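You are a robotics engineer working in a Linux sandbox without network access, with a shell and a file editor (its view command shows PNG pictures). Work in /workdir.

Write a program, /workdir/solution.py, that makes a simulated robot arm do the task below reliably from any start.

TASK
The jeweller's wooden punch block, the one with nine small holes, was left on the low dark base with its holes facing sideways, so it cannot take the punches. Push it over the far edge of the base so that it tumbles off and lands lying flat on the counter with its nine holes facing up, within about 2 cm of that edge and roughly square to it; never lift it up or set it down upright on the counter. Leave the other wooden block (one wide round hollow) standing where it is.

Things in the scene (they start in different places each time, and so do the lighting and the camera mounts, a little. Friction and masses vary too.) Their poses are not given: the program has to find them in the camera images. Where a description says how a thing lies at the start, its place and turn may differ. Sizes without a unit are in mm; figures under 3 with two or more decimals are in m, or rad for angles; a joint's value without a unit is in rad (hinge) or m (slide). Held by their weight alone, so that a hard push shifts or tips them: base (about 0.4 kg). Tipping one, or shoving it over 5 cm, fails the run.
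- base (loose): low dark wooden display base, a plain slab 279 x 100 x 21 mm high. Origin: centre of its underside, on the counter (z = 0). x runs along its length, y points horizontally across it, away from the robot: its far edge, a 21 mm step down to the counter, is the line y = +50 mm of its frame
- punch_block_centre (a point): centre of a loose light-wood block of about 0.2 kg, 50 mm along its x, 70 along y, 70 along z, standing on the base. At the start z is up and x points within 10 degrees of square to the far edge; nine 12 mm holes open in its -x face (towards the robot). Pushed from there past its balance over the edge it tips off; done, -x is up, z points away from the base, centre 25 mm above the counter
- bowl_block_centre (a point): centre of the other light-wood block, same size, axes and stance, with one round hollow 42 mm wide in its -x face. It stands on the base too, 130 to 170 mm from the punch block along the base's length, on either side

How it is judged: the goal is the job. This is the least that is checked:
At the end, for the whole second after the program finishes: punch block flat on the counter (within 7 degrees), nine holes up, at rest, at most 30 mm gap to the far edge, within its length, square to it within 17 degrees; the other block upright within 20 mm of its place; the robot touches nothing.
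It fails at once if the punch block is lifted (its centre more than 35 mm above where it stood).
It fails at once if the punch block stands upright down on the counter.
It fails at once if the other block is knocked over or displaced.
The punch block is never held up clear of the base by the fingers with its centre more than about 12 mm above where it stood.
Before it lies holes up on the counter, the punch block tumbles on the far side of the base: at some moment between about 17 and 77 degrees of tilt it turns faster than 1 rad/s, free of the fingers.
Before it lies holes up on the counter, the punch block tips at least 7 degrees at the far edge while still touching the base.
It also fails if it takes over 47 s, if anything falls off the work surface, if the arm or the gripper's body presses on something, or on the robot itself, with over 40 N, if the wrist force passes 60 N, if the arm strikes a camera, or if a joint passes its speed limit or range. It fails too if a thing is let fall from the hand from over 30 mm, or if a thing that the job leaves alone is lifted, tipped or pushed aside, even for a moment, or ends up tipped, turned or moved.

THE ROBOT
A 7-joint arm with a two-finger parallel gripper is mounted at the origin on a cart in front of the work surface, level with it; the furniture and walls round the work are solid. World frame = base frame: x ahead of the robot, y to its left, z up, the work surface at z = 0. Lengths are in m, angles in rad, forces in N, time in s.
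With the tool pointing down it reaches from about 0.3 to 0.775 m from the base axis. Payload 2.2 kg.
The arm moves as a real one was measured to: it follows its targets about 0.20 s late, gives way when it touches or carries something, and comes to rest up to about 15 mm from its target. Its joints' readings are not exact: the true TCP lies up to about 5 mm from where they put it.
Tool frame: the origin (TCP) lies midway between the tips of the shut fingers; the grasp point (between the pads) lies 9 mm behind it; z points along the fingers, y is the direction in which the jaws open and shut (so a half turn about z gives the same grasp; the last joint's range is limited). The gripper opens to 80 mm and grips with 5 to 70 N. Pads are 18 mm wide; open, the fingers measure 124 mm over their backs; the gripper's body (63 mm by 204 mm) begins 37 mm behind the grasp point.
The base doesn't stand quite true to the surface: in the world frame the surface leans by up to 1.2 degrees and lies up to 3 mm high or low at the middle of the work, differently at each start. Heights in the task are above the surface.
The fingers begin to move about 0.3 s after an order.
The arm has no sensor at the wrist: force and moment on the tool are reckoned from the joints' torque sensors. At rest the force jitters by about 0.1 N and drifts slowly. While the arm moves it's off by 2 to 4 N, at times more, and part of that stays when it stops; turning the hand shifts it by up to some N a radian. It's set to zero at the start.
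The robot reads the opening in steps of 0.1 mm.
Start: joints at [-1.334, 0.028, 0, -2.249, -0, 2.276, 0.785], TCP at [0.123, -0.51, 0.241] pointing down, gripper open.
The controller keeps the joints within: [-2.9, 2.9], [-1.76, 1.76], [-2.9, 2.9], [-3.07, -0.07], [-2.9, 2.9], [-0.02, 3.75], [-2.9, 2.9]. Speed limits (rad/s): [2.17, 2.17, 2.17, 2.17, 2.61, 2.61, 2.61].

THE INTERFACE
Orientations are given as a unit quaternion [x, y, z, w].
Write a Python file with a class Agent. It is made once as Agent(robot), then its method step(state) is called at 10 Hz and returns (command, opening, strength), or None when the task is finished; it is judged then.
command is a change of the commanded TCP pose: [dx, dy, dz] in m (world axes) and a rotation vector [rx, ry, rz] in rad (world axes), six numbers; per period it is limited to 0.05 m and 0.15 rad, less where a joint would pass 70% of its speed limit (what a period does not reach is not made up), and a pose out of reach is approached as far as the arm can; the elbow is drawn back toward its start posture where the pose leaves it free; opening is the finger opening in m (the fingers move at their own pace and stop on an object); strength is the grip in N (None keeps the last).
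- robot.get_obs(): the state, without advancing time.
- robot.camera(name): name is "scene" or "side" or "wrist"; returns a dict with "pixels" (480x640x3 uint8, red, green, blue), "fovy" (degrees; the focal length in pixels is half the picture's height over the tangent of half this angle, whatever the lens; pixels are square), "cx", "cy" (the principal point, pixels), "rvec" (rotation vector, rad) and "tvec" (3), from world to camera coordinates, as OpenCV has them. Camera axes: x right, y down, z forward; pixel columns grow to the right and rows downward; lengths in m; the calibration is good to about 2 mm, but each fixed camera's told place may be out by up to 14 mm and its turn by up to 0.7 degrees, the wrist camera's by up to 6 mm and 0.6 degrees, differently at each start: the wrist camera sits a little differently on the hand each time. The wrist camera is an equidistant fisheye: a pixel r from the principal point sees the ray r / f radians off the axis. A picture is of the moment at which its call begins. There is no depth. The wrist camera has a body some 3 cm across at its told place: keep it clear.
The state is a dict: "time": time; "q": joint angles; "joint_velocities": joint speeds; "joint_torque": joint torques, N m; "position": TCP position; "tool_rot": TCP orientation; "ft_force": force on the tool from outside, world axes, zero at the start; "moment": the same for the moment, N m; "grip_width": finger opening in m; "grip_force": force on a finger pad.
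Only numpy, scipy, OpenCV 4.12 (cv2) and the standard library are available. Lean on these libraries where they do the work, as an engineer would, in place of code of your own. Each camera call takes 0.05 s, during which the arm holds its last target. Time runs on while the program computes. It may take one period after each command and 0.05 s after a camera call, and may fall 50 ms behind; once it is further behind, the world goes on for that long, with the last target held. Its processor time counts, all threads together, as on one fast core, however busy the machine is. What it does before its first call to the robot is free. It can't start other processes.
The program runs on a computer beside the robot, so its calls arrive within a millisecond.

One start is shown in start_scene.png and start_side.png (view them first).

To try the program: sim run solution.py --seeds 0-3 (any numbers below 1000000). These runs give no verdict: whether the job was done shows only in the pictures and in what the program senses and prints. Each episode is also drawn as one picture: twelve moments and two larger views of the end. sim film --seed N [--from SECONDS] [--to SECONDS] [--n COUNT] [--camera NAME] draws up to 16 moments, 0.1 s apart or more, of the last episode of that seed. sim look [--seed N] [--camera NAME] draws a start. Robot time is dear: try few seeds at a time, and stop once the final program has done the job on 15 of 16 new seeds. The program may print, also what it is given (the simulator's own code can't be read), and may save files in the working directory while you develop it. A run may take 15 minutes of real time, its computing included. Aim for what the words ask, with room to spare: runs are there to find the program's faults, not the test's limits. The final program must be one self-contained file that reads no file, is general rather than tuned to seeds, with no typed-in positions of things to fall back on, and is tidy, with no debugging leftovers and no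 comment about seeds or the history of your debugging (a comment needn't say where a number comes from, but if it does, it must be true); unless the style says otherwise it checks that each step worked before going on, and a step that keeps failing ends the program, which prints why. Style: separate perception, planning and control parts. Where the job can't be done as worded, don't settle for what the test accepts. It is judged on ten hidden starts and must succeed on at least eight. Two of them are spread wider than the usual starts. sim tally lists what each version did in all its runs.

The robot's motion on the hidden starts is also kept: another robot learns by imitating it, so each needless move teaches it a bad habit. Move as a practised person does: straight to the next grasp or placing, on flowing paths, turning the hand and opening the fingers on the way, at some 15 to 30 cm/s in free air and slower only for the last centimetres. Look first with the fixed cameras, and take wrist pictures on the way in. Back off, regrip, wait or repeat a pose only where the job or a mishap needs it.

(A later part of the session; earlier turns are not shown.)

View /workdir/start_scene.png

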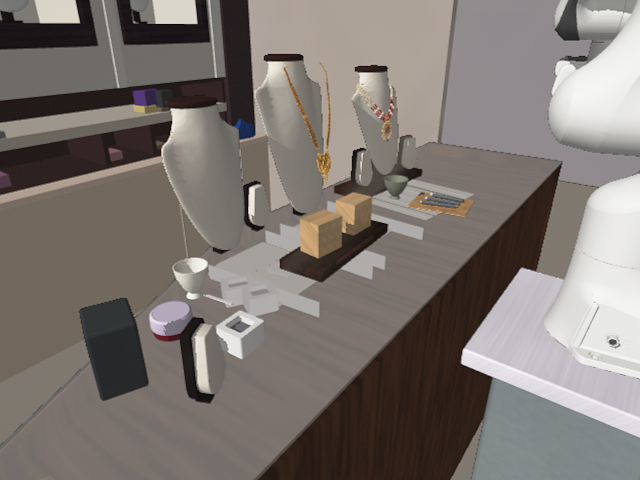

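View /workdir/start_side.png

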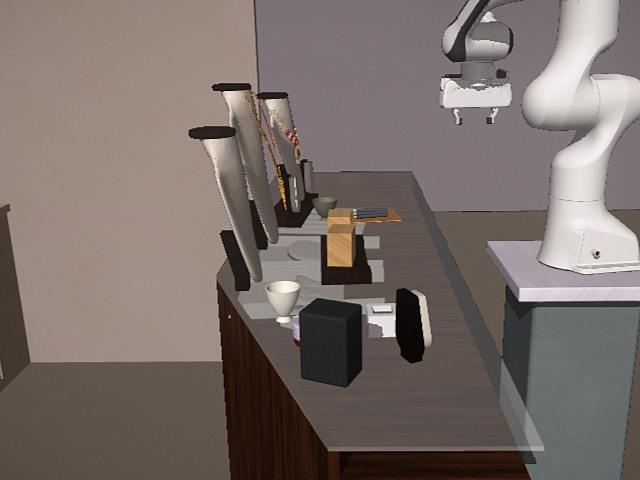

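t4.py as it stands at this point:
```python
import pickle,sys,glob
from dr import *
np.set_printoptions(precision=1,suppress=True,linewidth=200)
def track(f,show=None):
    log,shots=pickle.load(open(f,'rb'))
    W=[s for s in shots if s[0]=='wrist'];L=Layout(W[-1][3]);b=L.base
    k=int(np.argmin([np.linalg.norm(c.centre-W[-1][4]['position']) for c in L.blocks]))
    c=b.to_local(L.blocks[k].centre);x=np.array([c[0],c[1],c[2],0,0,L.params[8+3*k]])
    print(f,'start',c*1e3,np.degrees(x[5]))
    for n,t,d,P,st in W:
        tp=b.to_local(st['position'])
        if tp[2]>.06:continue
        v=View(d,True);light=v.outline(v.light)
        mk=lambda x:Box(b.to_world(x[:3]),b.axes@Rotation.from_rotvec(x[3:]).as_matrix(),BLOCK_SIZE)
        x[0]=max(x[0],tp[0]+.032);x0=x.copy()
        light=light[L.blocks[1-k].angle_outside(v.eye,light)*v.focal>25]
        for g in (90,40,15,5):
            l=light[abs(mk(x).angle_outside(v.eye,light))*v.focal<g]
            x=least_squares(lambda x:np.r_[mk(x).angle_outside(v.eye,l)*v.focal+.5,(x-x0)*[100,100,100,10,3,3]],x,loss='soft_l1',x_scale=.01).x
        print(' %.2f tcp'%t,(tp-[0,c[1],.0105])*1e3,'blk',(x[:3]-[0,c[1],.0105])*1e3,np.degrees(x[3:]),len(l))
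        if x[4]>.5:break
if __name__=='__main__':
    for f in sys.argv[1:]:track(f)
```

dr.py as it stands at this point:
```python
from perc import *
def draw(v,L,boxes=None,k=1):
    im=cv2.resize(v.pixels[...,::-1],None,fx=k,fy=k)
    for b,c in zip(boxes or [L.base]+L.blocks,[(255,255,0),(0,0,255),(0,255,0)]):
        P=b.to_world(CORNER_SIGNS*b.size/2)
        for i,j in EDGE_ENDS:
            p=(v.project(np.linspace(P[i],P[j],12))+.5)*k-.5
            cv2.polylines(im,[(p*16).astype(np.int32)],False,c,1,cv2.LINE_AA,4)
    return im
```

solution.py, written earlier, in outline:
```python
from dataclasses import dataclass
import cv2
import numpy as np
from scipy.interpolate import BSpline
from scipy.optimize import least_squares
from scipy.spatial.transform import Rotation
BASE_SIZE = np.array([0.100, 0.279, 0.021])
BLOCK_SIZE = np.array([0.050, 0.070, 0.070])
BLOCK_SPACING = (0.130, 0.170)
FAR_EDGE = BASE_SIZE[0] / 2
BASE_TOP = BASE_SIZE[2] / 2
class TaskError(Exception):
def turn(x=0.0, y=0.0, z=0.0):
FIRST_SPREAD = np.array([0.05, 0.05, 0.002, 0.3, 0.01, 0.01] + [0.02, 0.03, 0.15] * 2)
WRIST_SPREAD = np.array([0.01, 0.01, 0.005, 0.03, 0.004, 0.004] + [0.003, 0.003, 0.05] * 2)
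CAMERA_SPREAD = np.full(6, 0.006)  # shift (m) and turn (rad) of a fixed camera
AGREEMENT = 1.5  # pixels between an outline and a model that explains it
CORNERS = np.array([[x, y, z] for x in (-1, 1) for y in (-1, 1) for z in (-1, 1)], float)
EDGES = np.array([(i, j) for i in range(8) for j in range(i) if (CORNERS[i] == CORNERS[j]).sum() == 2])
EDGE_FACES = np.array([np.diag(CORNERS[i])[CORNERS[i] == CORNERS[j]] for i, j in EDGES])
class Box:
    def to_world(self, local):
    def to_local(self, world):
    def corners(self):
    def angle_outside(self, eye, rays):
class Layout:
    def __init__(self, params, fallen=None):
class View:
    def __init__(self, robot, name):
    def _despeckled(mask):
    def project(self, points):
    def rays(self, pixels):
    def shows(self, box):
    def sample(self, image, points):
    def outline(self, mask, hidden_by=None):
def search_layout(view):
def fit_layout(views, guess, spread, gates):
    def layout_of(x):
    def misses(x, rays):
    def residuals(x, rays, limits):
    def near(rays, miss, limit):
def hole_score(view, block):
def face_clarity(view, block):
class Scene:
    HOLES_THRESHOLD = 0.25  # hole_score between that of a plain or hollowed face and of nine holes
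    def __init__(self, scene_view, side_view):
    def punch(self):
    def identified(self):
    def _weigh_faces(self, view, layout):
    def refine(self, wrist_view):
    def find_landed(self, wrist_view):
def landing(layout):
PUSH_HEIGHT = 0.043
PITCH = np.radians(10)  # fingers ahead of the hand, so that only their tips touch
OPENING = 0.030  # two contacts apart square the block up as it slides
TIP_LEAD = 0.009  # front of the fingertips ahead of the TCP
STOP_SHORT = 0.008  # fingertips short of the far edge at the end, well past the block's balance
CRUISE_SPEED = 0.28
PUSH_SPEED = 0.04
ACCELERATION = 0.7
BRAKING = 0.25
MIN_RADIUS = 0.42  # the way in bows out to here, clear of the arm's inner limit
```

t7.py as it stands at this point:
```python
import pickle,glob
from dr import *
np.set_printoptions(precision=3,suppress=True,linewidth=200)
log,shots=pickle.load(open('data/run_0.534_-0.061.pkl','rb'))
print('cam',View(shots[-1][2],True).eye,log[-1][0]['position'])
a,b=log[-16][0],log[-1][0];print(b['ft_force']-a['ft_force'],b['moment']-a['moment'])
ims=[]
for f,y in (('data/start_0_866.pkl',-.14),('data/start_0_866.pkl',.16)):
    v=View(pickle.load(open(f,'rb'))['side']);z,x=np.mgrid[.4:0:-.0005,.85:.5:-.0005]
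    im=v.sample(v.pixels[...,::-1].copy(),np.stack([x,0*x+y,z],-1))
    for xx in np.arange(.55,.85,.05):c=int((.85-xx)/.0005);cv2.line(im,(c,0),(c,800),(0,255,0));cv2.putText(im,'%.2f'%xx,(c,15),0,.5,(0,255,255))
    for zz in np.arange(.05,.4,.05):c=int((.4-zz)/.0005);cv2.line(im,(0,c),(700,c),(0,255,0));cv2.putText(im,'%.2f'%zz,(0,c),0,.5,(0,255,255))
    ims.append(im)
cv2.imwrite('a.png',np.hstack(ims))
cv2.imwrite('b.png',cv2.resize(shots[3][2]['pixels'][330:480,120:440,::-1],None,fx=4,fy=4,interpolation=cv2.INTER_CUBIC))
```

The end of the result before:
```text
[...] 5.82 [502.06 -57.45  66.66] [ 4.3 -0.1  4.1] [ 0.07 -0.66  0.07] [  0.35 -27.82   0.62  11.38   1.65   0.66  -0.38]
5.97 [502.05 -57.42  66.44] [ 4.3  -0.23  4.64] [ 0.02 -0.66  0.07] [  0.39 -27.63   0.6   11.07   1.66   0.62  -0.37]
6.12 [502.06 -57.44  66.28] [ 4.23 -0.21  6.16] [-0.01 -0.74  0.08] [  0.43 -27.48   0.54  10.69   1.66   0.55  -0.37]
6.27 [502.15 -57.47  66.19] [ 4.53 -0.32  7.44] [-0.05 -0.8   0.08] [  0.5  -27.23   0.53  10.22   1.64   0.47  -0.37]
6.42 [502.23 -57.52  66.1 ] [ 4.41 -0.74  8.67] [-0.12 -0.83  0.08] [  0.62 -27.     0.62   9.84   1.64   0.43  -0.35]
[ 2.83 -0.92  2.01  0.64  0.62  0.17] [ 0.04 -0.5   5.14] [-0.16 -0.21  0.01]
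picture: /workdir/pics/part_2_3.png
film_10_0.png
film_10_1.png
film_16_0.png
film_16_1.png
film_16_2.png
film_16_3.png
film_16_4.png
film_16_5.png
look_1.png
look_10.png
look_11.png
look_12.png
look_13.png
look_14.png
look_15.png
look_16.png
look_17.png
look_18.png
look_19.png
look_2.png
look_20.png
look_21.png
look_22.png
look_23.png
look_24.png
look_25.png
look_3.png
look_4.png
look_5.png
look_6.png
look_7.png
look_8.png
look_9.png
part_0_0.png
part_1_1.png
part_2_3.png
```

```bash
cd /workdir; python3 - <<'E'
import cv2,numpy as np
a=cv2.imread('pics/part_2_3.png');print(a.shape)
L=[cv2.imread('pics/look_%d.png'%i) for i in range(2,26)];print(L[0].shape)
L=[cv2.resize(x[140:320,220:440],None,fx=1.4,fy=1.4,interpolation=cv2.INTER_CUBIC) for x in L]
for i,x in enumerate(L):cv2.putText(x,str(101+i),(250,20),0,.6,(0,255,255))
cv2.imwrite('b.png',np.vstack([np.hstack(L[i:i+6]) for i in range(0,24,6)]))
E
sim film --seed 3 --from 7 --to 7 --n 1 --camera side;  sim film --seed 3 --from 4.2 --to 5.7 --n 16 --camera wrist
```

View /workdir/pics/part_2_3.png

View /workdir/b.png

```text
(900, 1200, 3)
(480, 640, 3)
picture: /workdir/pics/part_3_3.png
picture: /workdir/pics/part_4_3.png
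```

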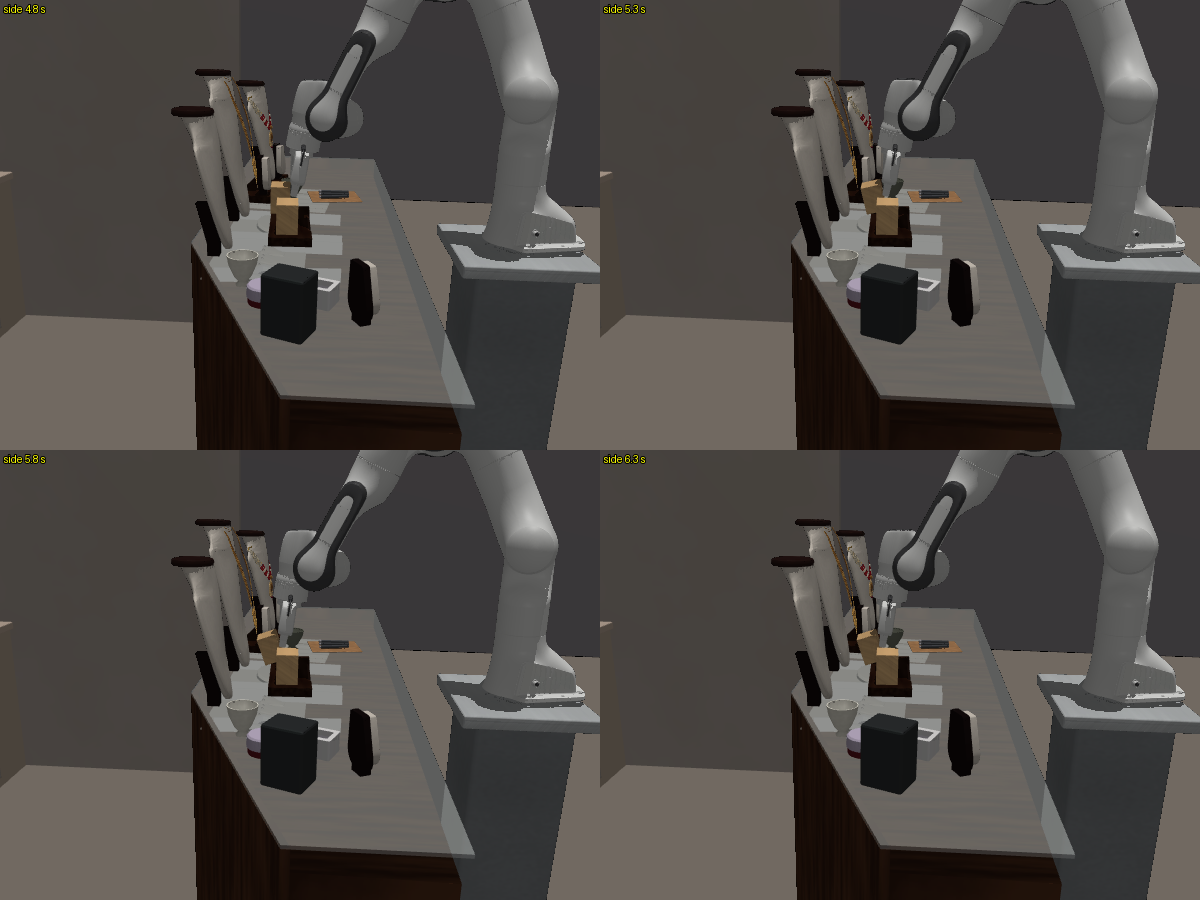

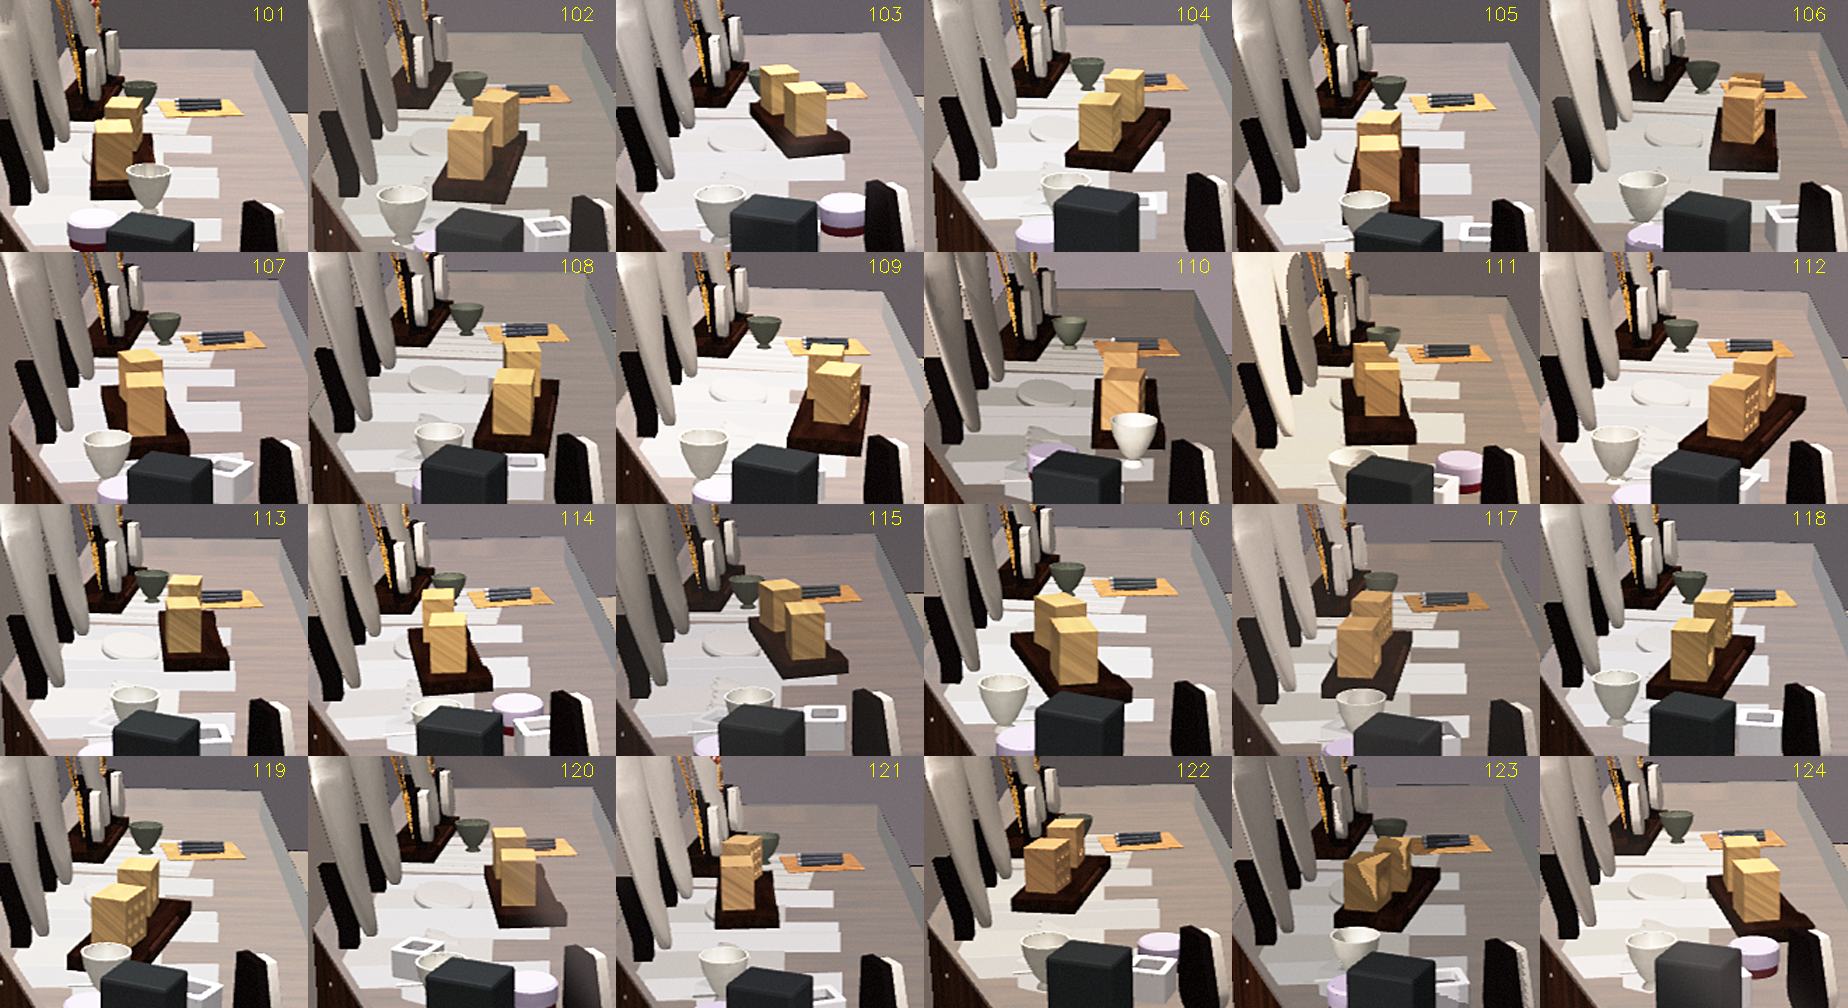

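View /workdir/pics/part_4_3.png

```bash
cd /workdir; python3 t4.py data/run_0.534_-0.061.pkl data/run_0.490_-0.157.pkl data/run_0.477_0.001.pkl; sim film --seed 3 --from 7 --to 7 --n 1 --camera scene; python3 - <<'E'
import cv2,numpy as np
a=cv2.imread('pics/part_3_3.png');b=cv2.imread('pics/part_5_3.png');print(a.shape)
h,w=a.shape[:2]
f=lambda a,x,y:cv2.resize(a[int(y*h):int((y+.3)*h),int(x*w):int((x+.25)*w)],(800,720),interpolation=cv2.INTER_CUBIC)
cv2.imwrite('a.png',np.hstack([f(a,.32,.27),f(b,.42,.25)]))
E
```

View /workdir/a.png

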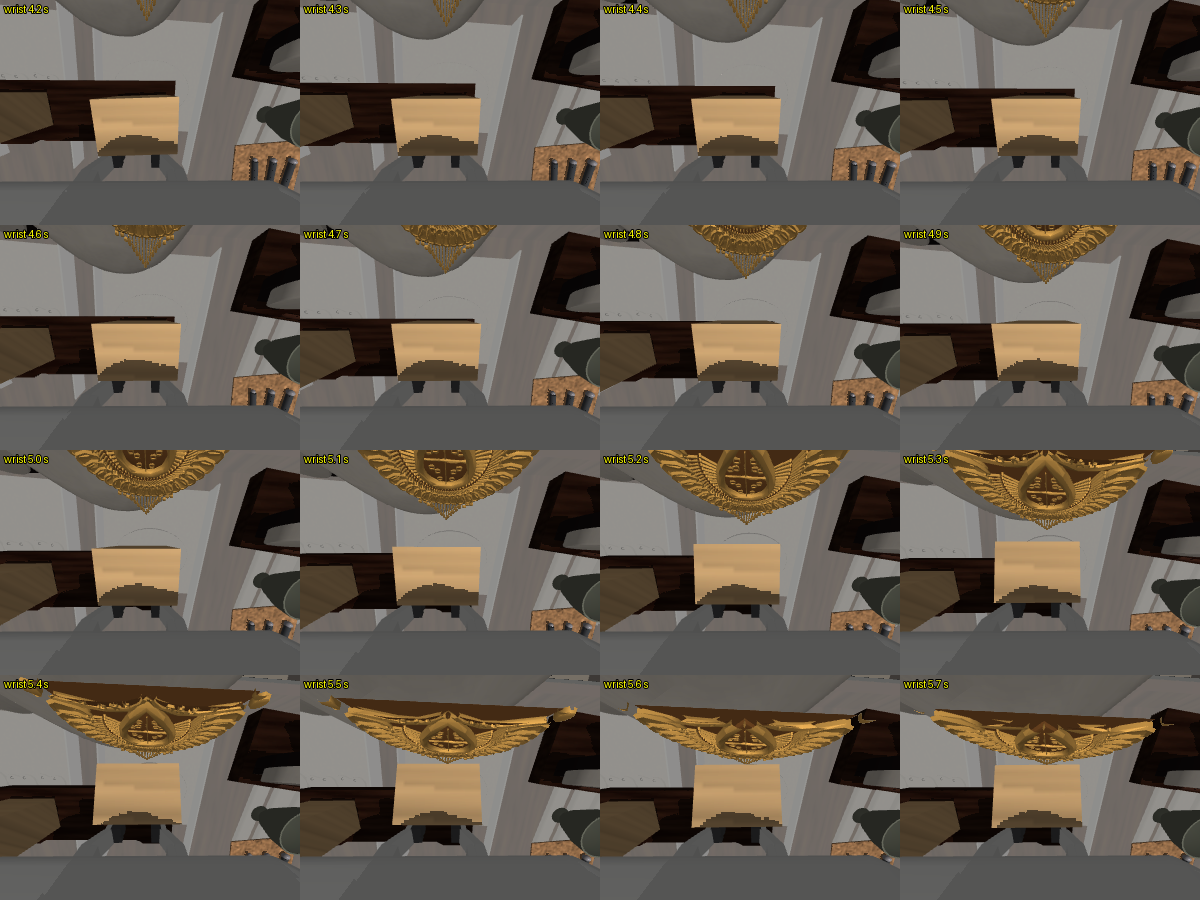

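```text
data/run_0.534_-0.061.pkl start [ -7.9 -89.   45.5] 12.793535861223093
 5.72 tcp [21.8 -0.2 41.5] blk [52.8 -3.9 36.9] [ 0.8 18.9  0.5] 1128
 5.87 tcp [21.9 -0.2 41.5] blk [52.9 -3.9 36.9] [ 0.8 18.9  0.4] 1101
 6.02 tcp [22.  -0.1 41.4] blk [53.  -4.1 37. ] [ 0.4 18.8  0.4] 1043
 6.17 tcp [22.1 -0.1 41.3] blk [62.2 -8.4 50.7] [-17.2  23.8   2.3] 664
 6.32 tcp [22.3 -0.  41.2] blk [77.  -6.  52.5] [-15.1  -8.7   6.7] 674
 6.47 tcp [22.5 -0.  41.2] blk [77.  -6.2 52.3] [-16.1  -7.9   7.2] 675
 6.62 tcp [22.6  0.  41.1] blk [79.3 -5.3 54.5] [-16.  -11.2   7.9] 662
 6.77 tcp [22.7  0.1 41.1] blk [68.6 -6.7 50.5] [-14.9  13.7   2.9] 684
 6.77 tcp [22.7  0.1 41.1] blk [73.  -4.4 50.9] [-11.4   4.8   2.2] 659
data/run_0.490_-0.157.pkl start [ -1.2 -51.2  45.5] 0.9859186725934255
 5.30 tcp [31.   0.1 43.1] blk [58.7 -1.2 37.1] [ 0.1 27.1 -0.1] 954
 5.45 tcp [35.3 -0.1 43.3] blk [62.8 -1.1 35. ] [ 0.7 31.  -0. ] 937
data/run_0.477_0.001.pkl start [  4.5 -50.2  45.5] -1.6068592436641964
 5.52 tcp [33.   0.6 46.2] blk [67.2 -1.8 36.3] [-5.9 23.3 -1.1] 579
 5.67 tcp [37.6  0.4 46.6] blk [70.5 -4.3 38.3] [-12.5  25.3  -3.5] 508
 5.82 tcp [39.   0.4 46.6] blk [71.6 -4.4 37.9] [-12.4  25.5  -3.5] 490
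 5.97 tcp [38.9  0.4 46.3] blk [71.6 -4.3 37.6] [-12.3  25.4  -3.4] 492
 6.12 tcp [39.   0.4 46.2] blk [71.6 -4.4 37.5] [-12.5  25.6  -3.5] 495
 6.27 tcp [39.1  0.4 46.1] blk [71.6 -4.4 37.4] [-12.6  25.6  -3.5] 492
 6.42 tcp [39.2  0.3 46. ] blk [71.8 -4.4 37.3] [-12.6  25.6  -3.5] 492
 6.57 tcp [39.3  0.3 45.9] blk [71.9 -4.4 37.2] [-12.6  25.3  -3.4] 493
 6.57 tcp [39.3  0.3 45.9] blk [71.9 -4.4 37.1] [-12.5  25.5  -3.4] 493
picture: /workdir/pics/part_5_3.png
(450, 1200, 3)
```

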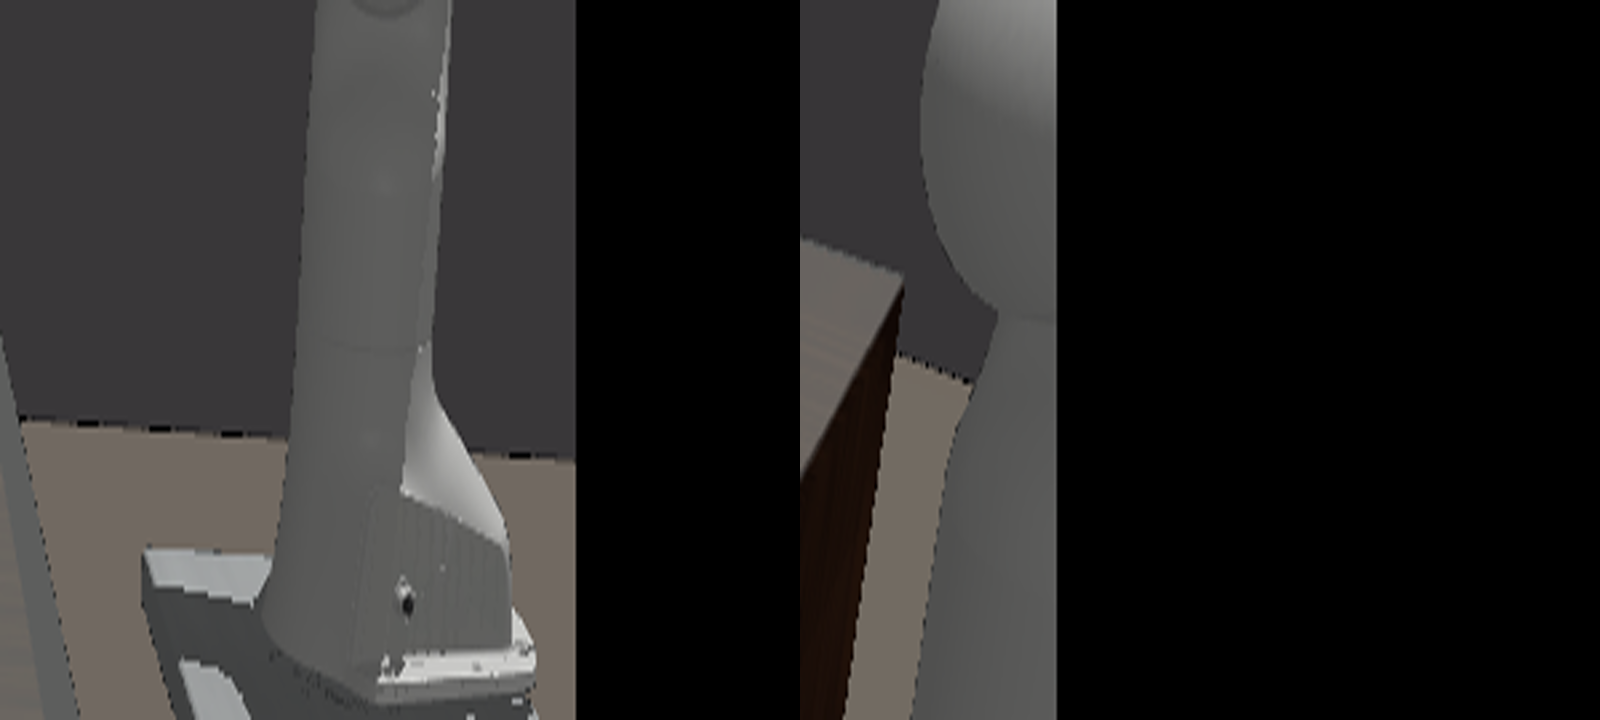

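```bash
cd /workdir; cat > probe_tail.py <<'E'
OPENING=0.0
class Agent(Agent):
    def run(s):
        s.arm=Follower(s.state);R0=s.arm.attitude;p0=s.arm.position
        def att(y):return Rotation.from_matrix(turn(z=np.arctan2(y,.6))@turn(y=-np.radians(42))@turn(x=np.pi))
        y,z=PROBES[0];p1=np.array([.59,y,.16]);n=30
        for i in range(1,n+1):
            f=i/n;f=f*f*(3-2*f);p=p0+f*(p1-p0)
            a=np.arctan2(p[1],p[0]);yield s.arm.command(s.state,p,Rotation.from_matrix(turn(z=a)@turn(y=-np.radians(42)*f)@turn(x=np.pi)))
        x0=.59
        for y,z in PROBES:
            if s.state['time']>42:break
            for p in straight(s.arm.position,np.array([x0,y,z]),.1): yield s.arm.command(s.state,p,att(p[1]))
            F=[];hit=False
            for p in straight(s.arm.position,np.array([.70,y,z]),.05):
                yield s.arm.command(s.state,p)
                F.append(s.state['ft_force'])
                if len(F)>7 and np.linalg.norm((F[-1]-F[-4])[:2])>3.5: hit=True;break
            print(y,z,hit,s.state['position'].round(3),(F[-1]-F[-4]).round(1))
            yield from s.follow(straight(s.arm.position,np.array([x0,y,z]),.2))
E
(cat solution.py; echo "PROBES=[(-.25,.04),(-.21,.04),(-.18,.04),(-.15,.04),(-.15,.08),(-.15,.11),(-.12,.08),(-.12,.04),(-.09,.04),(-.06,.04),(-.02,.04),(.02,.04)]"; cat probe_tail.py) > probe.py; sim run probe.py --seeds 7
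```

```text
seed 7: ran (30.1 s)
  peaks (forces smoothed over 0.04 s; joint_speed as a share of its limit): {'wrist_N': 20.63, 'joint_speed': 0.57}
  printed:
    -0.25 0.04 True [ 0.611 -0.248  0.041] [-13.5   1.7   6.9]
    -0.21 0.04 True [ 0.627 -0.208  0.043] [-12.9   1.8   6.2]
    -0.18 0.04 True [ 0.636 -0.178  0.047] [-7.4  0.   4. ]
    -0.15 0.04 True [ 0.644 -0.148  0.047] [-14.    2.8   9.9]
    -0.15 0.08 True [ 0.622 -0.149  0.084] [-9.4 -0.7  2.8]
    -0.15 0.11 True [ 0.624 -0.149  0.117] [-14.2   1.    8.6]
    -0.12 0.08 True [ 0.648 -0.119  0.08 ] [-15.2   2.2   8.8]
    -0.12 0.04 True [ 0.642 -0.12   0.04 ] [-12.1   0.5   7.6]
    -0.09 0.04 True [ 0.646 -0.089  0.048] [-4.1 -0.   2.8]
    -0.06 0.04 True [ 0.652 -0.059  0.044] [-23.8   1.3  17.5]
    -0.02 0.04 True [ 0.678 -0.021  0.039] [-12.6   2.2   7.3]
    0.02 0.04 True [0.678 0.02  0.039] [-12.3   3.2   6.2]
seed 7 drawn, picture: /workdir/pics/film_17_7.png
1 run
```

```bash
cd /workdir; mkdir -p looks; for s in 3 $(seq 100 179); do f=$(sim look --seed $s --camera scene | sed 's/picture: //'); mv $f looks/$s.png; done
cat > t9.py <<'E'
import pickle,glob,cv2,numpy as np
import solution as S
d=pickle.load(open('data/start_0_866.pkl','rb'))['scene']
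class Rb:
    def __init__(s,d):s.d=d
    def camera(s,n):return s.d
ref=cv2.imread('looks/3.png');print(np.abs(ref[...,::-1].astype(int)-d['pixels']).mean())
sift=cv2.SIFT_create(contrastThreshold=.01);cl=cv2.createCLAHE(2,(4,4))
m=np.zeros((480,640),'u1');m[50:420,70:560]=255;m[190:290,270:400]=0
g=lambda i:cl.apply(cv2.cvtColor(i,cv2.COLOR_BGR2GRAY))
k0,d0=sift.detectAndCompute(g(ref),m);out=[]
for s in range(100,180):
    im=cv2.imread('looks/%d.png'%s);k,dd=sift.detectAndCompute(g(im),None)
    M=[a for a,b in cv2.BFMatcher().knnMatch(d0,dd,2) if a.distance<.8*b.distance]
    A=np.float32([k0[x.queryIdx].pt for x in M]);B=np.float32([k[x.trainIdx].pt for x in M]);ok=np.linalg.norm(A-B,axis=1)<60
    H,_=cv2.estimateAffinePartial2D(B[ok],A[ok],ransacReprojThreshold=4)
    w=cv2.warpAffine(im,H,(640,480));v=S.View(Rb(dict(d,pixels=w[...,::-1].copy())),'scene')
    try:
        L,b,bl=S.fit_layout([v],S.search_layout(v),S.FIRST_SPREAD,(.035,.015,.006))
    except S.TaskError as e: print(s,e);continue
    sc=[S.hole_score(v,x) for x in L.blocks];c=[S.face_clarity(v,x) for x in L.blocks];k=int(np.argmax(sc))
    e=L.base.to_world([.05,L.places[k,1],0]);out.append((s,*e[:2]))
    print(s,'base',L.params[[0,1,3]].round(2),'edge',e[:2].round(3),'blk',L.places[k].round(3),'sp %.3f'%np.ptp(L.places[:,1]),'sup',round(b,2),bl.round(2),np.round(sc,2),np.round(c,1),'FAR' if e[0]>.56 else '')
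E
python3 t9.py
```

```text
0.0
100 base [ 0.46 -0.01 -0.3 ] edge [0.525 0.025] blk [ 0.005  0.055 -0.006] sp 0.136 sup 0.38 [0.28 0.3 ] [0.26 0.35] [1. 1.] 
101 base [0.55 0.01 0.08] edge [ 0.608 -0.057] blk [-0.004 -0.069 -0.115] sp 0.148 sup 0.22 [0.28 0.27] [0.78 0.1 ] [1. 1.] FAR
102 base [ 0.51  0.04 -0.14] edge [ 0.546 -0.047] blk [-0.007 -0.086 -0.195] sp 0.158 sup 0.36 [0.28 0.3 ] [0.37 0.29] [1. 1.] 
103 base [ 0.47 -0.11  0.26] edge [ 0.503 -0.032] blk [0.    0.068 0.018] sp 0.153 sup 0.31 [0.19 0.22] [0.09 0.69] [0.1 0.3] 
104 base [ 0.48 -0.02 -0.26] edge [0.548 0.047] blk [0.01  0.083 0.068] sp 0.163 sup 0.38 [0.27 0.31] [0.29 0.33] [1. 1.] 
105 base [0.54 0.1  0.03] edge [0.592 0.044] blk [ 0.005 -0.056 -0.163] sp 0.137 sup 0.33 [0.26 0.27] [0.75 0.11] [1. 1.] FAR
106 base [ 0.45 -0.04  0.  ] edge [ 0.504 -0.008] blk [ 0.     0.033 -0.237] sp 0.104 sup 0.35 [0.21 0.24] [0.28 0.93] [1. 1.] 
107 base [0.56 0.09 0.18] edge [0.615 0.047] blk [-0.009 -0.051  0.17 ] sp 0.128 sup 0.32 [0.22 0.26] [0.79 0.03] [0.5 1. ] FAR
108 base [ 0.44  0.1  -0.1 ] edge [0.483 0.022] blk [ 0.005 -0.077  0.209] sp 0.158 sup 0.36 [0.26 0.31] [0.55 0.18] [0.8 1. ] 
109 base [ 0.42  0.08 -0.1 ] edge [0.477 0.108] blk [-0.011  0.035 -0.173] sp 0.114 sup 0.39 [0.19 0.24] [0.14 0.89] [1. 1.] 
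110 base [0.44 0.05 0.01] edge [0.493 0.138] blk [ 0.005  0.092 -0.171] sp 0.158 sup 0.26 [0.27 0.3 ] [0.09 0.62] [1. 1.] 
111 base [0.54 0.01 0.13] edge [0.581 0.058] blk [-0.008  0.037 -0.032] sp 0.110 sup 0.36 [0.19 0.22] [0.1  0.34] [0.8 1. ] FAR
112 base [ 0.44  0.09 -0.3 ] edge [0.505 0.143] blk [-0.003  0.07  -0.008] sp 0.138 sup 0.35 [0.29 0.31] [0.12 0.86] [1. 1.] 
113 base [ 0.47 -0.1   0.08] edge [ 0.53  -0.171] blk [ 0.005 -0.079 -0.144] sp 0.159 sup 0.28 [0.28 0.3 ] [0.84 0.07] [0.9 0.7] 
114 base [0.53 0.02 0.15] edge [0.573 0.098] blk [ 0.002  0.075 -0.16 ] sp 0.156 sup 0.3 [0.25 0.28] [0.19 0.72] [0.9 1. ] FAR
115 base [ 0.48 -0.05  0.22] edge [ 0.543 -0.115] blk [ 0.008 -0.081  0.168] sp 0.170 sup 0.28 [0.19 0.24] [0.37 0.05] [0.  0.8] 
116 base [0.53 0.11 0.33] edge [0.599 0.072] blk [-0.009 -0.057  0.219] sp 0.134 sup 0.3 [0.23 0.27] [0.27 0.06] [0. 1.] FAR
117 base [ 0.56  0.01 -0.08] edge [ 0.601 -0.084] blk [ 0.006 -0.089 -0.02 ] sp 0.168 sup 0.34 [0.26 0.31] [0.8  0.21] [1. 1.] FAR
118 base [ 0.51  0.07 -0.18] edge [ 0.539 -0.026] blk [ 0.006 -0.092  0.102] sp 0.170 sup 0.38 [0.27 0.31] [0.75 0.12] [1. 1.] 
119 base [ 0.55  0.11 -0.25] edge [0.611 0.164] blk [-0.001  0.071 -0.145] sp 0.149 sup 0.4 [0.28 0.31] [0.25 0.43] [1. 1.] FAR
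120 base [ 0.45 -0.07  0.12] edge [0.494 0.003] blk [ 0.012  0.064 -0.048] sp 0.152 sup 0.3 [0.22 0.26] [0.29 0.53] [0.5 0.9] 
121 base [ 0.55 -0.11  0.06] edge [ 0.607 -0.189] blk [ 0.002 -0.083 -0.322] sp 0.159 sup 0.31 [0.3  0.31] [0.82 0.1 ] [1.  0.9] FAR
122 base [ 0.56 -0.09 -0.2 ] edge [ 0.619 -0.031] blk [ 0.008  0.069 -0.099] sp 0.151 sup 0.37 [0.29 0.32] [0.12 0.79] [1. 1.] FAR
123 base [ 0.53 -0.03 -0.22] edge [ 0.57  -0.064] blk [ 0.001 -0.023  0.145] sp 0.104 sup 0.38 [0.23 0.26] [0.74 0.2 ] [1. 1.] FAR
124 base [0.42 0.06 0.18] edge [0.458 0.142] blk [0.015 0.073 0.021] sp 0.147 sup 0.3 [0.24 0.27] [0.12 0.77] [0.7 0.9] 
125 base [ 0.45 -0.12 -0.18] edge [ 0.498 -0.158] blk [-0.001 -0.03   0.245] sp 0.128 sup 0.3 [0.25 0.29] [0.49 0.08] [0.6 1. ] 
126 base [0.37 0.23 0.34] edge [0.389 0.328] blk [0.001 0.085 0.085] sp 0.158 sup 0.36 [0.22 0.29] [0.13 0.51] [0.6 0.5] 
127 base [ 0.51 -0.01  0.32] edge [0.524 0.103] blk [0.001 0.099 0.024] sp 0.174 sup 0.21 [0.18 0.26] [0.16 0.49] [0.4 0.4] 
128 base [ 0.57  0.09 -0.07] edge [0.622 0.158] blk [0.007 0.073 0.12 ] sp 0.151 sup 0.38 [0.29 0.31] [0.23 0.92] [1. 1.] FAR
129 base [ 0.45 -0.16  0.29] edge [ 0.513 -0.196] blk [-0.006 -0.05  -0.172] sp 0.124 sup 0.24 [0.18 0.23] [0.48 0.23] [0.4 0. ] 
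130 base [ 0.55 -0.14 -0.01] edge [ 0.6   -0.051] blk [-0.013  0.085 -0.032] sp 0.148 sup 0.25 [0.19 0.27] [0.26 0.5 ] [0.8 1. ] FAR
131 base [ 0.47  0.08 -0.22] edge [0.543 0.152] blk [ 0.006  0.089 -0.009] sp 0.168 sup 0.38 [0.28 0.3 ] [0.27 0.55] [1. 1.] 
132 base [0.42 0.1  0.28] edge [0.447 0.179] blk [0.01  0.068 0.108] sp 0.153 sup 0.33 [0.23 0.27] [0.13 0.55] [0.1 0.4] 
133 base [0.5  0.07 0.07] edge [0.558 0.005] blk [-0.008 -0.065 -0.192] sp 0.141 sup 0.32 [0.27 0.29] [0.66 0.16] [1. 1.] 
134 base [ 0.43 -0.02  0.22] edge [0.465 0.069] blk [0.013 0.079 0.028] sp 0.151 sup 0.29 [0.21 0.26] [0.07 0.7 ] [0.4 0.5] 
135 base [ 0.51 -0.02  0.36] edge [0.542 0.049] blk [-0.001  0.053 -0.363] sp 0.151 sup 0.31 [0.16 0.2 ] [0.21 0.51] [0.5 1. ] 
136 base [ 0.45 -0.14 -0.08] edge [ 0.499 -0.182] blk [ 0.003 -0.04   0.197] sp 0.112 sup 0.3 [0.22 0.26] [0.73 0.1 ] [0.5 1. ] 
137 base [0.56 0.05 0.1 ] edge [0.606 0.097] blk [-0.013  0.043 -0.098] sp 0.113 sup 0.37 [0.19 0.23] [0.26 0.67] [0.8 1. ] FAR
138 base [0.44 0.1  0.3 ] edge [0.505 0.053] blk [-0.005 -0.069 -0.309] sp 0.137 sup 0.31 [0.23 0.25] [0.78 0.13] [1.  0.9] 
139 base [ 0.46  0.13 -0.31] edge [0.493 0.061] blk [ 0.014 -0.052  0.039] sp 0.118 sup 0.42 [0.28 0.31] [0.91 0.13] [1. 1.] 
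140 base [ 0.44 -0.02 -0.18] edge [0.497 0.028] blk [ 0.01   0.057 -0.012] sp 0.126 sup 0.37 [0.24 0.26] [0.2  0.24] [1. 1.] 
141 base [ 0.55  0.2  -0.2 ] edge [0.589 0.119] blk [-0.002 -0.072  0.11 ] sp 0.148 sup 0.34 [0.29 0.32] [0.63 0.15] [1. 1.] FAR
142 base [ 0.44 -0.16  0.33] edge [ 0.513 -0.209] blk [ 0.009 -0.073  0.045] sp 0.116 sup 0.29 [0.16 0.19] [0.18 0.09] [0. 0.] 
143 base [0.44 0.14 0.13] edge [0.495 0.111] blk [-0.003 -0.039  0.293] sp 0.111 sup 0.32 [0.23 0.25] [0.53 0.14] [0.2 1. ] 
144 base [ 0.5  -0.09 -0.28] edge [ 0.528 -0.183] blk [-0.015 -0.086  0.033] sp 0.167 sup 0.37 [0.29 0.31] [0.72 0.12] [1. 1.] 
145 base [ 0.54  0.01 -0.18] edge [ 0.58  -0.074] blk [ 0.017 -0.074  0.093] sp 0.142 sup 0.37 [0.28 0.3 ] [0.55 0.27] [1. 1.] FAR
146 base [ 0.5  -0.1  -0.11] edge [ 0.545 -0.154] blk [-0.005 -0.053  0.181] sp 0.142 sup 0.27 [0.25 0.3 ] [0.34 0.14] [0.7 1. ] 
147 base [0.42 0.09 0.05] edge [0.471 0.162] blk [0.003 0.067 0.063] sp 0.141 sup 0.34 [0.25 0.27] [0.13 0.7 ] [1. 1.] 
148 base [0.46 0.11 0.12] edge [0.517 0.028] blk [-0.003 -0.085  0.024] sp 0.164 sup 0.31 [0.26 0.29] [0.67 0.1 ] [0.8 1. ] 
149 base [ 0.45 -0.06  0.18] edge [ 0.51  -0.097] blk [-0.008 -0.05  -0.029] sp 0.127 sup 0.29 [0.21 0.24] [0.56 0.29] [0.5 0.9] 
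150 base [ 0.43  0.04 -0.09] edge [0.479 0.075] blk [-0.004  0.036 -0.151] sp 0.108 sup 0.37 [0.2  0.23] [0.2  0.74] [1. 1.] 
151 base [ 0.55 -0.13  0.15] edge [ 0.593 -0.077] blk [-0.01   0.049  0.108] sp 0.100 sup 0.22 [0.17 0.19] [0.16 0.44] [0.4 0.4] FAR
152 base [ 0.51 -0.    0.04] edge [0.554 0.085] blk [0.004 0.084 0.088] sp 0.151 sup 0.31 [0.21 0.28] [0.09 0.57] [0.8 1. ] 
153 base [0.51 0.05 0.27] edge [0.566 0.014] blk [ 0.011 -0.049 -0.002] sp 0.127 sup 0.3 [0.2  0.24] [0.83 0.18] [0.5 0.9] FAR
154 base [ 0.5   0.01 -0.19] edge [ 0.542 -0.048] blk [-0.003 -0.048  0.092] sp 0.119 sup 0.36 [0.27 0.29] [0.93 0.05] [1. 1.] 
155 base [0.54 0.09 0.12] edge [0.597 0.006] blk [ 0.006 -0.089  0.217] sp 0.171 sup 0.33 [0.26 0.29] [0.7  0.21] [0.4 1. ] FAR
156 base [ 0.53 -0.1  -0.28] edge [ 0.57  -0.158] blk [-0.005 -0.046 -0.222] sp 0.129 sup 0.39 [0.3  0.31] [0.85 0.09] [1. 1.] FAR
157 base [ 0.52  0.15 -0.19] edge [0.558 0.061] blk [ 0.003 -0.079  0.123] sp 0.159 sup 0.35 [0.27 0.31] [0.58 0.09] [1. 1.] 
158 base [0.48 0.02 0.08] edge [ 0.53  -0.045] blk [ 0.001 -0.064 -0.032] sp 0.135 sup 0.31 [0.25 0.28] [0.57 0.11] [0.9 1. ] 
159 base [ 0.55  0.02 -0.12] edge [ 0.591 -0.042] blk [-0.013 -0.055  0.102] sp 0.122 sup 0.36 [0.28 0.31] [0.66 0.09] [1. 1.] FAR
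160 base [ 0.46 -0.02  0.1 ] edge [0.499 0.058] blk [-0.006  0.074  0.216] sp 0.151 sup 0.26 [0.18 0.25] [0.2  0.83] [0.8 0.4] 
161 base [ 0.44  0.   -0.13] edge [ 0.477 -0.077] blk [ 0.008 -0.071 -0.051] sp 0.154 sup 0.29 [0.27 0.3 ] [0.34 0.26] [1. 1.] 
162 base [ 0.49 -0.15  0.22] edge [ 0.514 -0.044] blk [ 0.007  0.093 -0.041] sp 0.154 sup 0.22 [0.21 0.25] [0.08 0.19] [0.1 0.5] 
163 base [ 0.45 -0.04  0.21] edge [ 0.513 -0.09 ] blk [-0.012 -0.062  0.111] sp 0.143 sup 0.29 [0.23 0.26] [0.44 0.08] [0.1 0.4] 
164 base [ 0.41 -0.1  -0.23] edge [ 0.444 -0.187] blk [-0.006 -0.078  0.12 ] sp 0.163 sup 0.37 [0.27 0.31] [0.87 0.09] [0.8 1. ] 
165 base [0.53 0.03 0.32] edge [ 0.599 -0.019] blk [-0.004 -0.064  0.163] sp 0.133 sup 0.31 [0.21 0.23] [0.32 0.13] [0.  0.3] FAR
166 base [ 0.5  -0.12 -0.18] edge [ 0.57  -0.042] blk [-0.005  0.088  0.145] sp 0.161 sup 0.37 [0.28 0.31] [0.17 0.82] [1. 1.] FAR
167 base [ 0.51 -0.02 -0.23] edge [ 0.543 -0.097] blk [-0.019 -0.066  0.023] sp 0.139 sup 0.35 [0.23 0.28] [0.88 0.17] [1. 1.] 
168 base [ 0.48 -0.03  0.24] edge [ 0.545 -0.109] blk [ 0.014 -0.089 -0.017] sp 0.163 sup 0.3 [0.21 0.24] [0.4  0.14] [0.4 0.4] 
169 base [0.51 0.18 0.17] edge [0.57  0.143] blk [ 0.002 -0.045 -0.161] sp 0.128 sup 0.28 [0.24 0.27] [0.53 0.28] [1. 1.] FAR
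170 base [0.49 0.07 0.34] edge [0.508 0.165] blk [ 0.003  0.087 -0.072] sp 0.167 sup 0.31 [0.21 0.26] [0.12 0.8 ] [0.1 0.8] 
171 base [ 0.5   0.01 -0.14] edge [ 0.541 -0.04 ] blk [-0.01  -0.047  0.257] sp 0.118 sup 0.36 [0.28 0.3 ] [0.61 0.15] [0.8 1. ] 
172 base [ 0.42  0.03 -0.12] edge [0.483 0.11 ] blk [ 0.011  0.088 -0.033] sp 0.157 sup 0.33 [0.27 0.31] [0.28 0.67] [1. 1.] 
173 base [ 0.46  0.07 -0.01] edge [0.511 0.003] blk [ 0.008 -0.07   0.095] sp 0.150 sup 0.33 [0.26 0.3 ] [0.47 0.24] [0.9 1. ] 
174 base [ 0.39  0.22 -0.04] edge [0.441 0.305] blk [0.006 0.089 0.02 ] sp 0.172 sup 0.35 [0.26 0.31] [0.19 0.76] [1. 1.] 
175 base [ 0.48 -0.05 -0.32] edge [0.555 0.013] blk [ 0.003  0.084 -0.076] sp 0.156 sup 0.38 [0.26 0.31] [0.16 0.81] [1. 1.] 
176 base [ 0.48 -0.06  0.28] edge [ 0.539 -0.084] blk [-0.005 -0.035 -0.16 ] sp 0.121 sup 0.17 [0.19 0.22] [0.73 0.12] [0.6 0.4] 
177 base [ 0.46 -0.01  0.06] edge [0.506 0.078] blk [ 0.001  0.087 -0.22 ] sp 0.154 sup 0.3 [0.2  0.28] [0.15 0.7 ] [0.8 1. ] 
178 base [ 0.55 -0.06  0.19] edge [ 0.61  -0.122] blk [ 0.    -0.072  0.25 ] sp 0.153 sup 0.29 [0.25 0.28] [0.14 0.05] [0.  0.5] FAR
179 base [ 0.5   0.03 -0.25] edge [ 0.533 -0.048] blk [ 0.011 -0.069  0.081] sp 0.143 sup 0.34 [0.25 0.29] [0.63 0.31] [1. 1.]
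```

```bash
cd /workdir; python3 - <<'E'
s=open('t9.py').read()
s=s[:s.index("v=S.View(Rb")]+"cv2.imwrite('looks/w%d.png'%s,w)\n"
exec(s)
E
cat > t10.py <<'E'
import pickle,sys,cv2,numpy as np,time
import solution as S
from dr import draw
d=pickle.load(open('data/start_0_866.pkl','rb'))['scene']
class Rb:
    def __init__(s,d):s.d=d
    def camera(s,n):return s.d
def view(s):return S.View(Rb(dict(d,pixels=cv2.imread('looks/w%d.png'%s)[...,::-1].copy())),'scene')
if __name__=='__main__':
  out=[]
  for s in map(int,sys.argv[1:]):
    v=view(s);g=S.search_layout(v);L,b,bl=S.fit_layout([v],g,S.FIRST_SPREAD,(.035,.015,.006))
    p=(v.project(L.base.centre)*2).astype(int);c=lambda im:im[p[1]-130:p[1]+90,p[0]-160:p[0]+160]
    m=v.pixels.copy();m[v.light>0]=(0,255,0);m[v.dark>0]=(255,0,0)
    out.append(np.vstack([c(draw(v,g,k=2)),c(draw(v,L,k=2)),c(cv2.resize(m,None,fx=2,fy=2))]))
  cv2.imwrite('a.png',np.vstack([np.hstack(out[:6]),np.hstack(out[6:12])]))
E
python3 t10.py 106 109 111 123 150 151 136 139 176 101 121 128
```

View /workdir/a.png

```text
0.0
```

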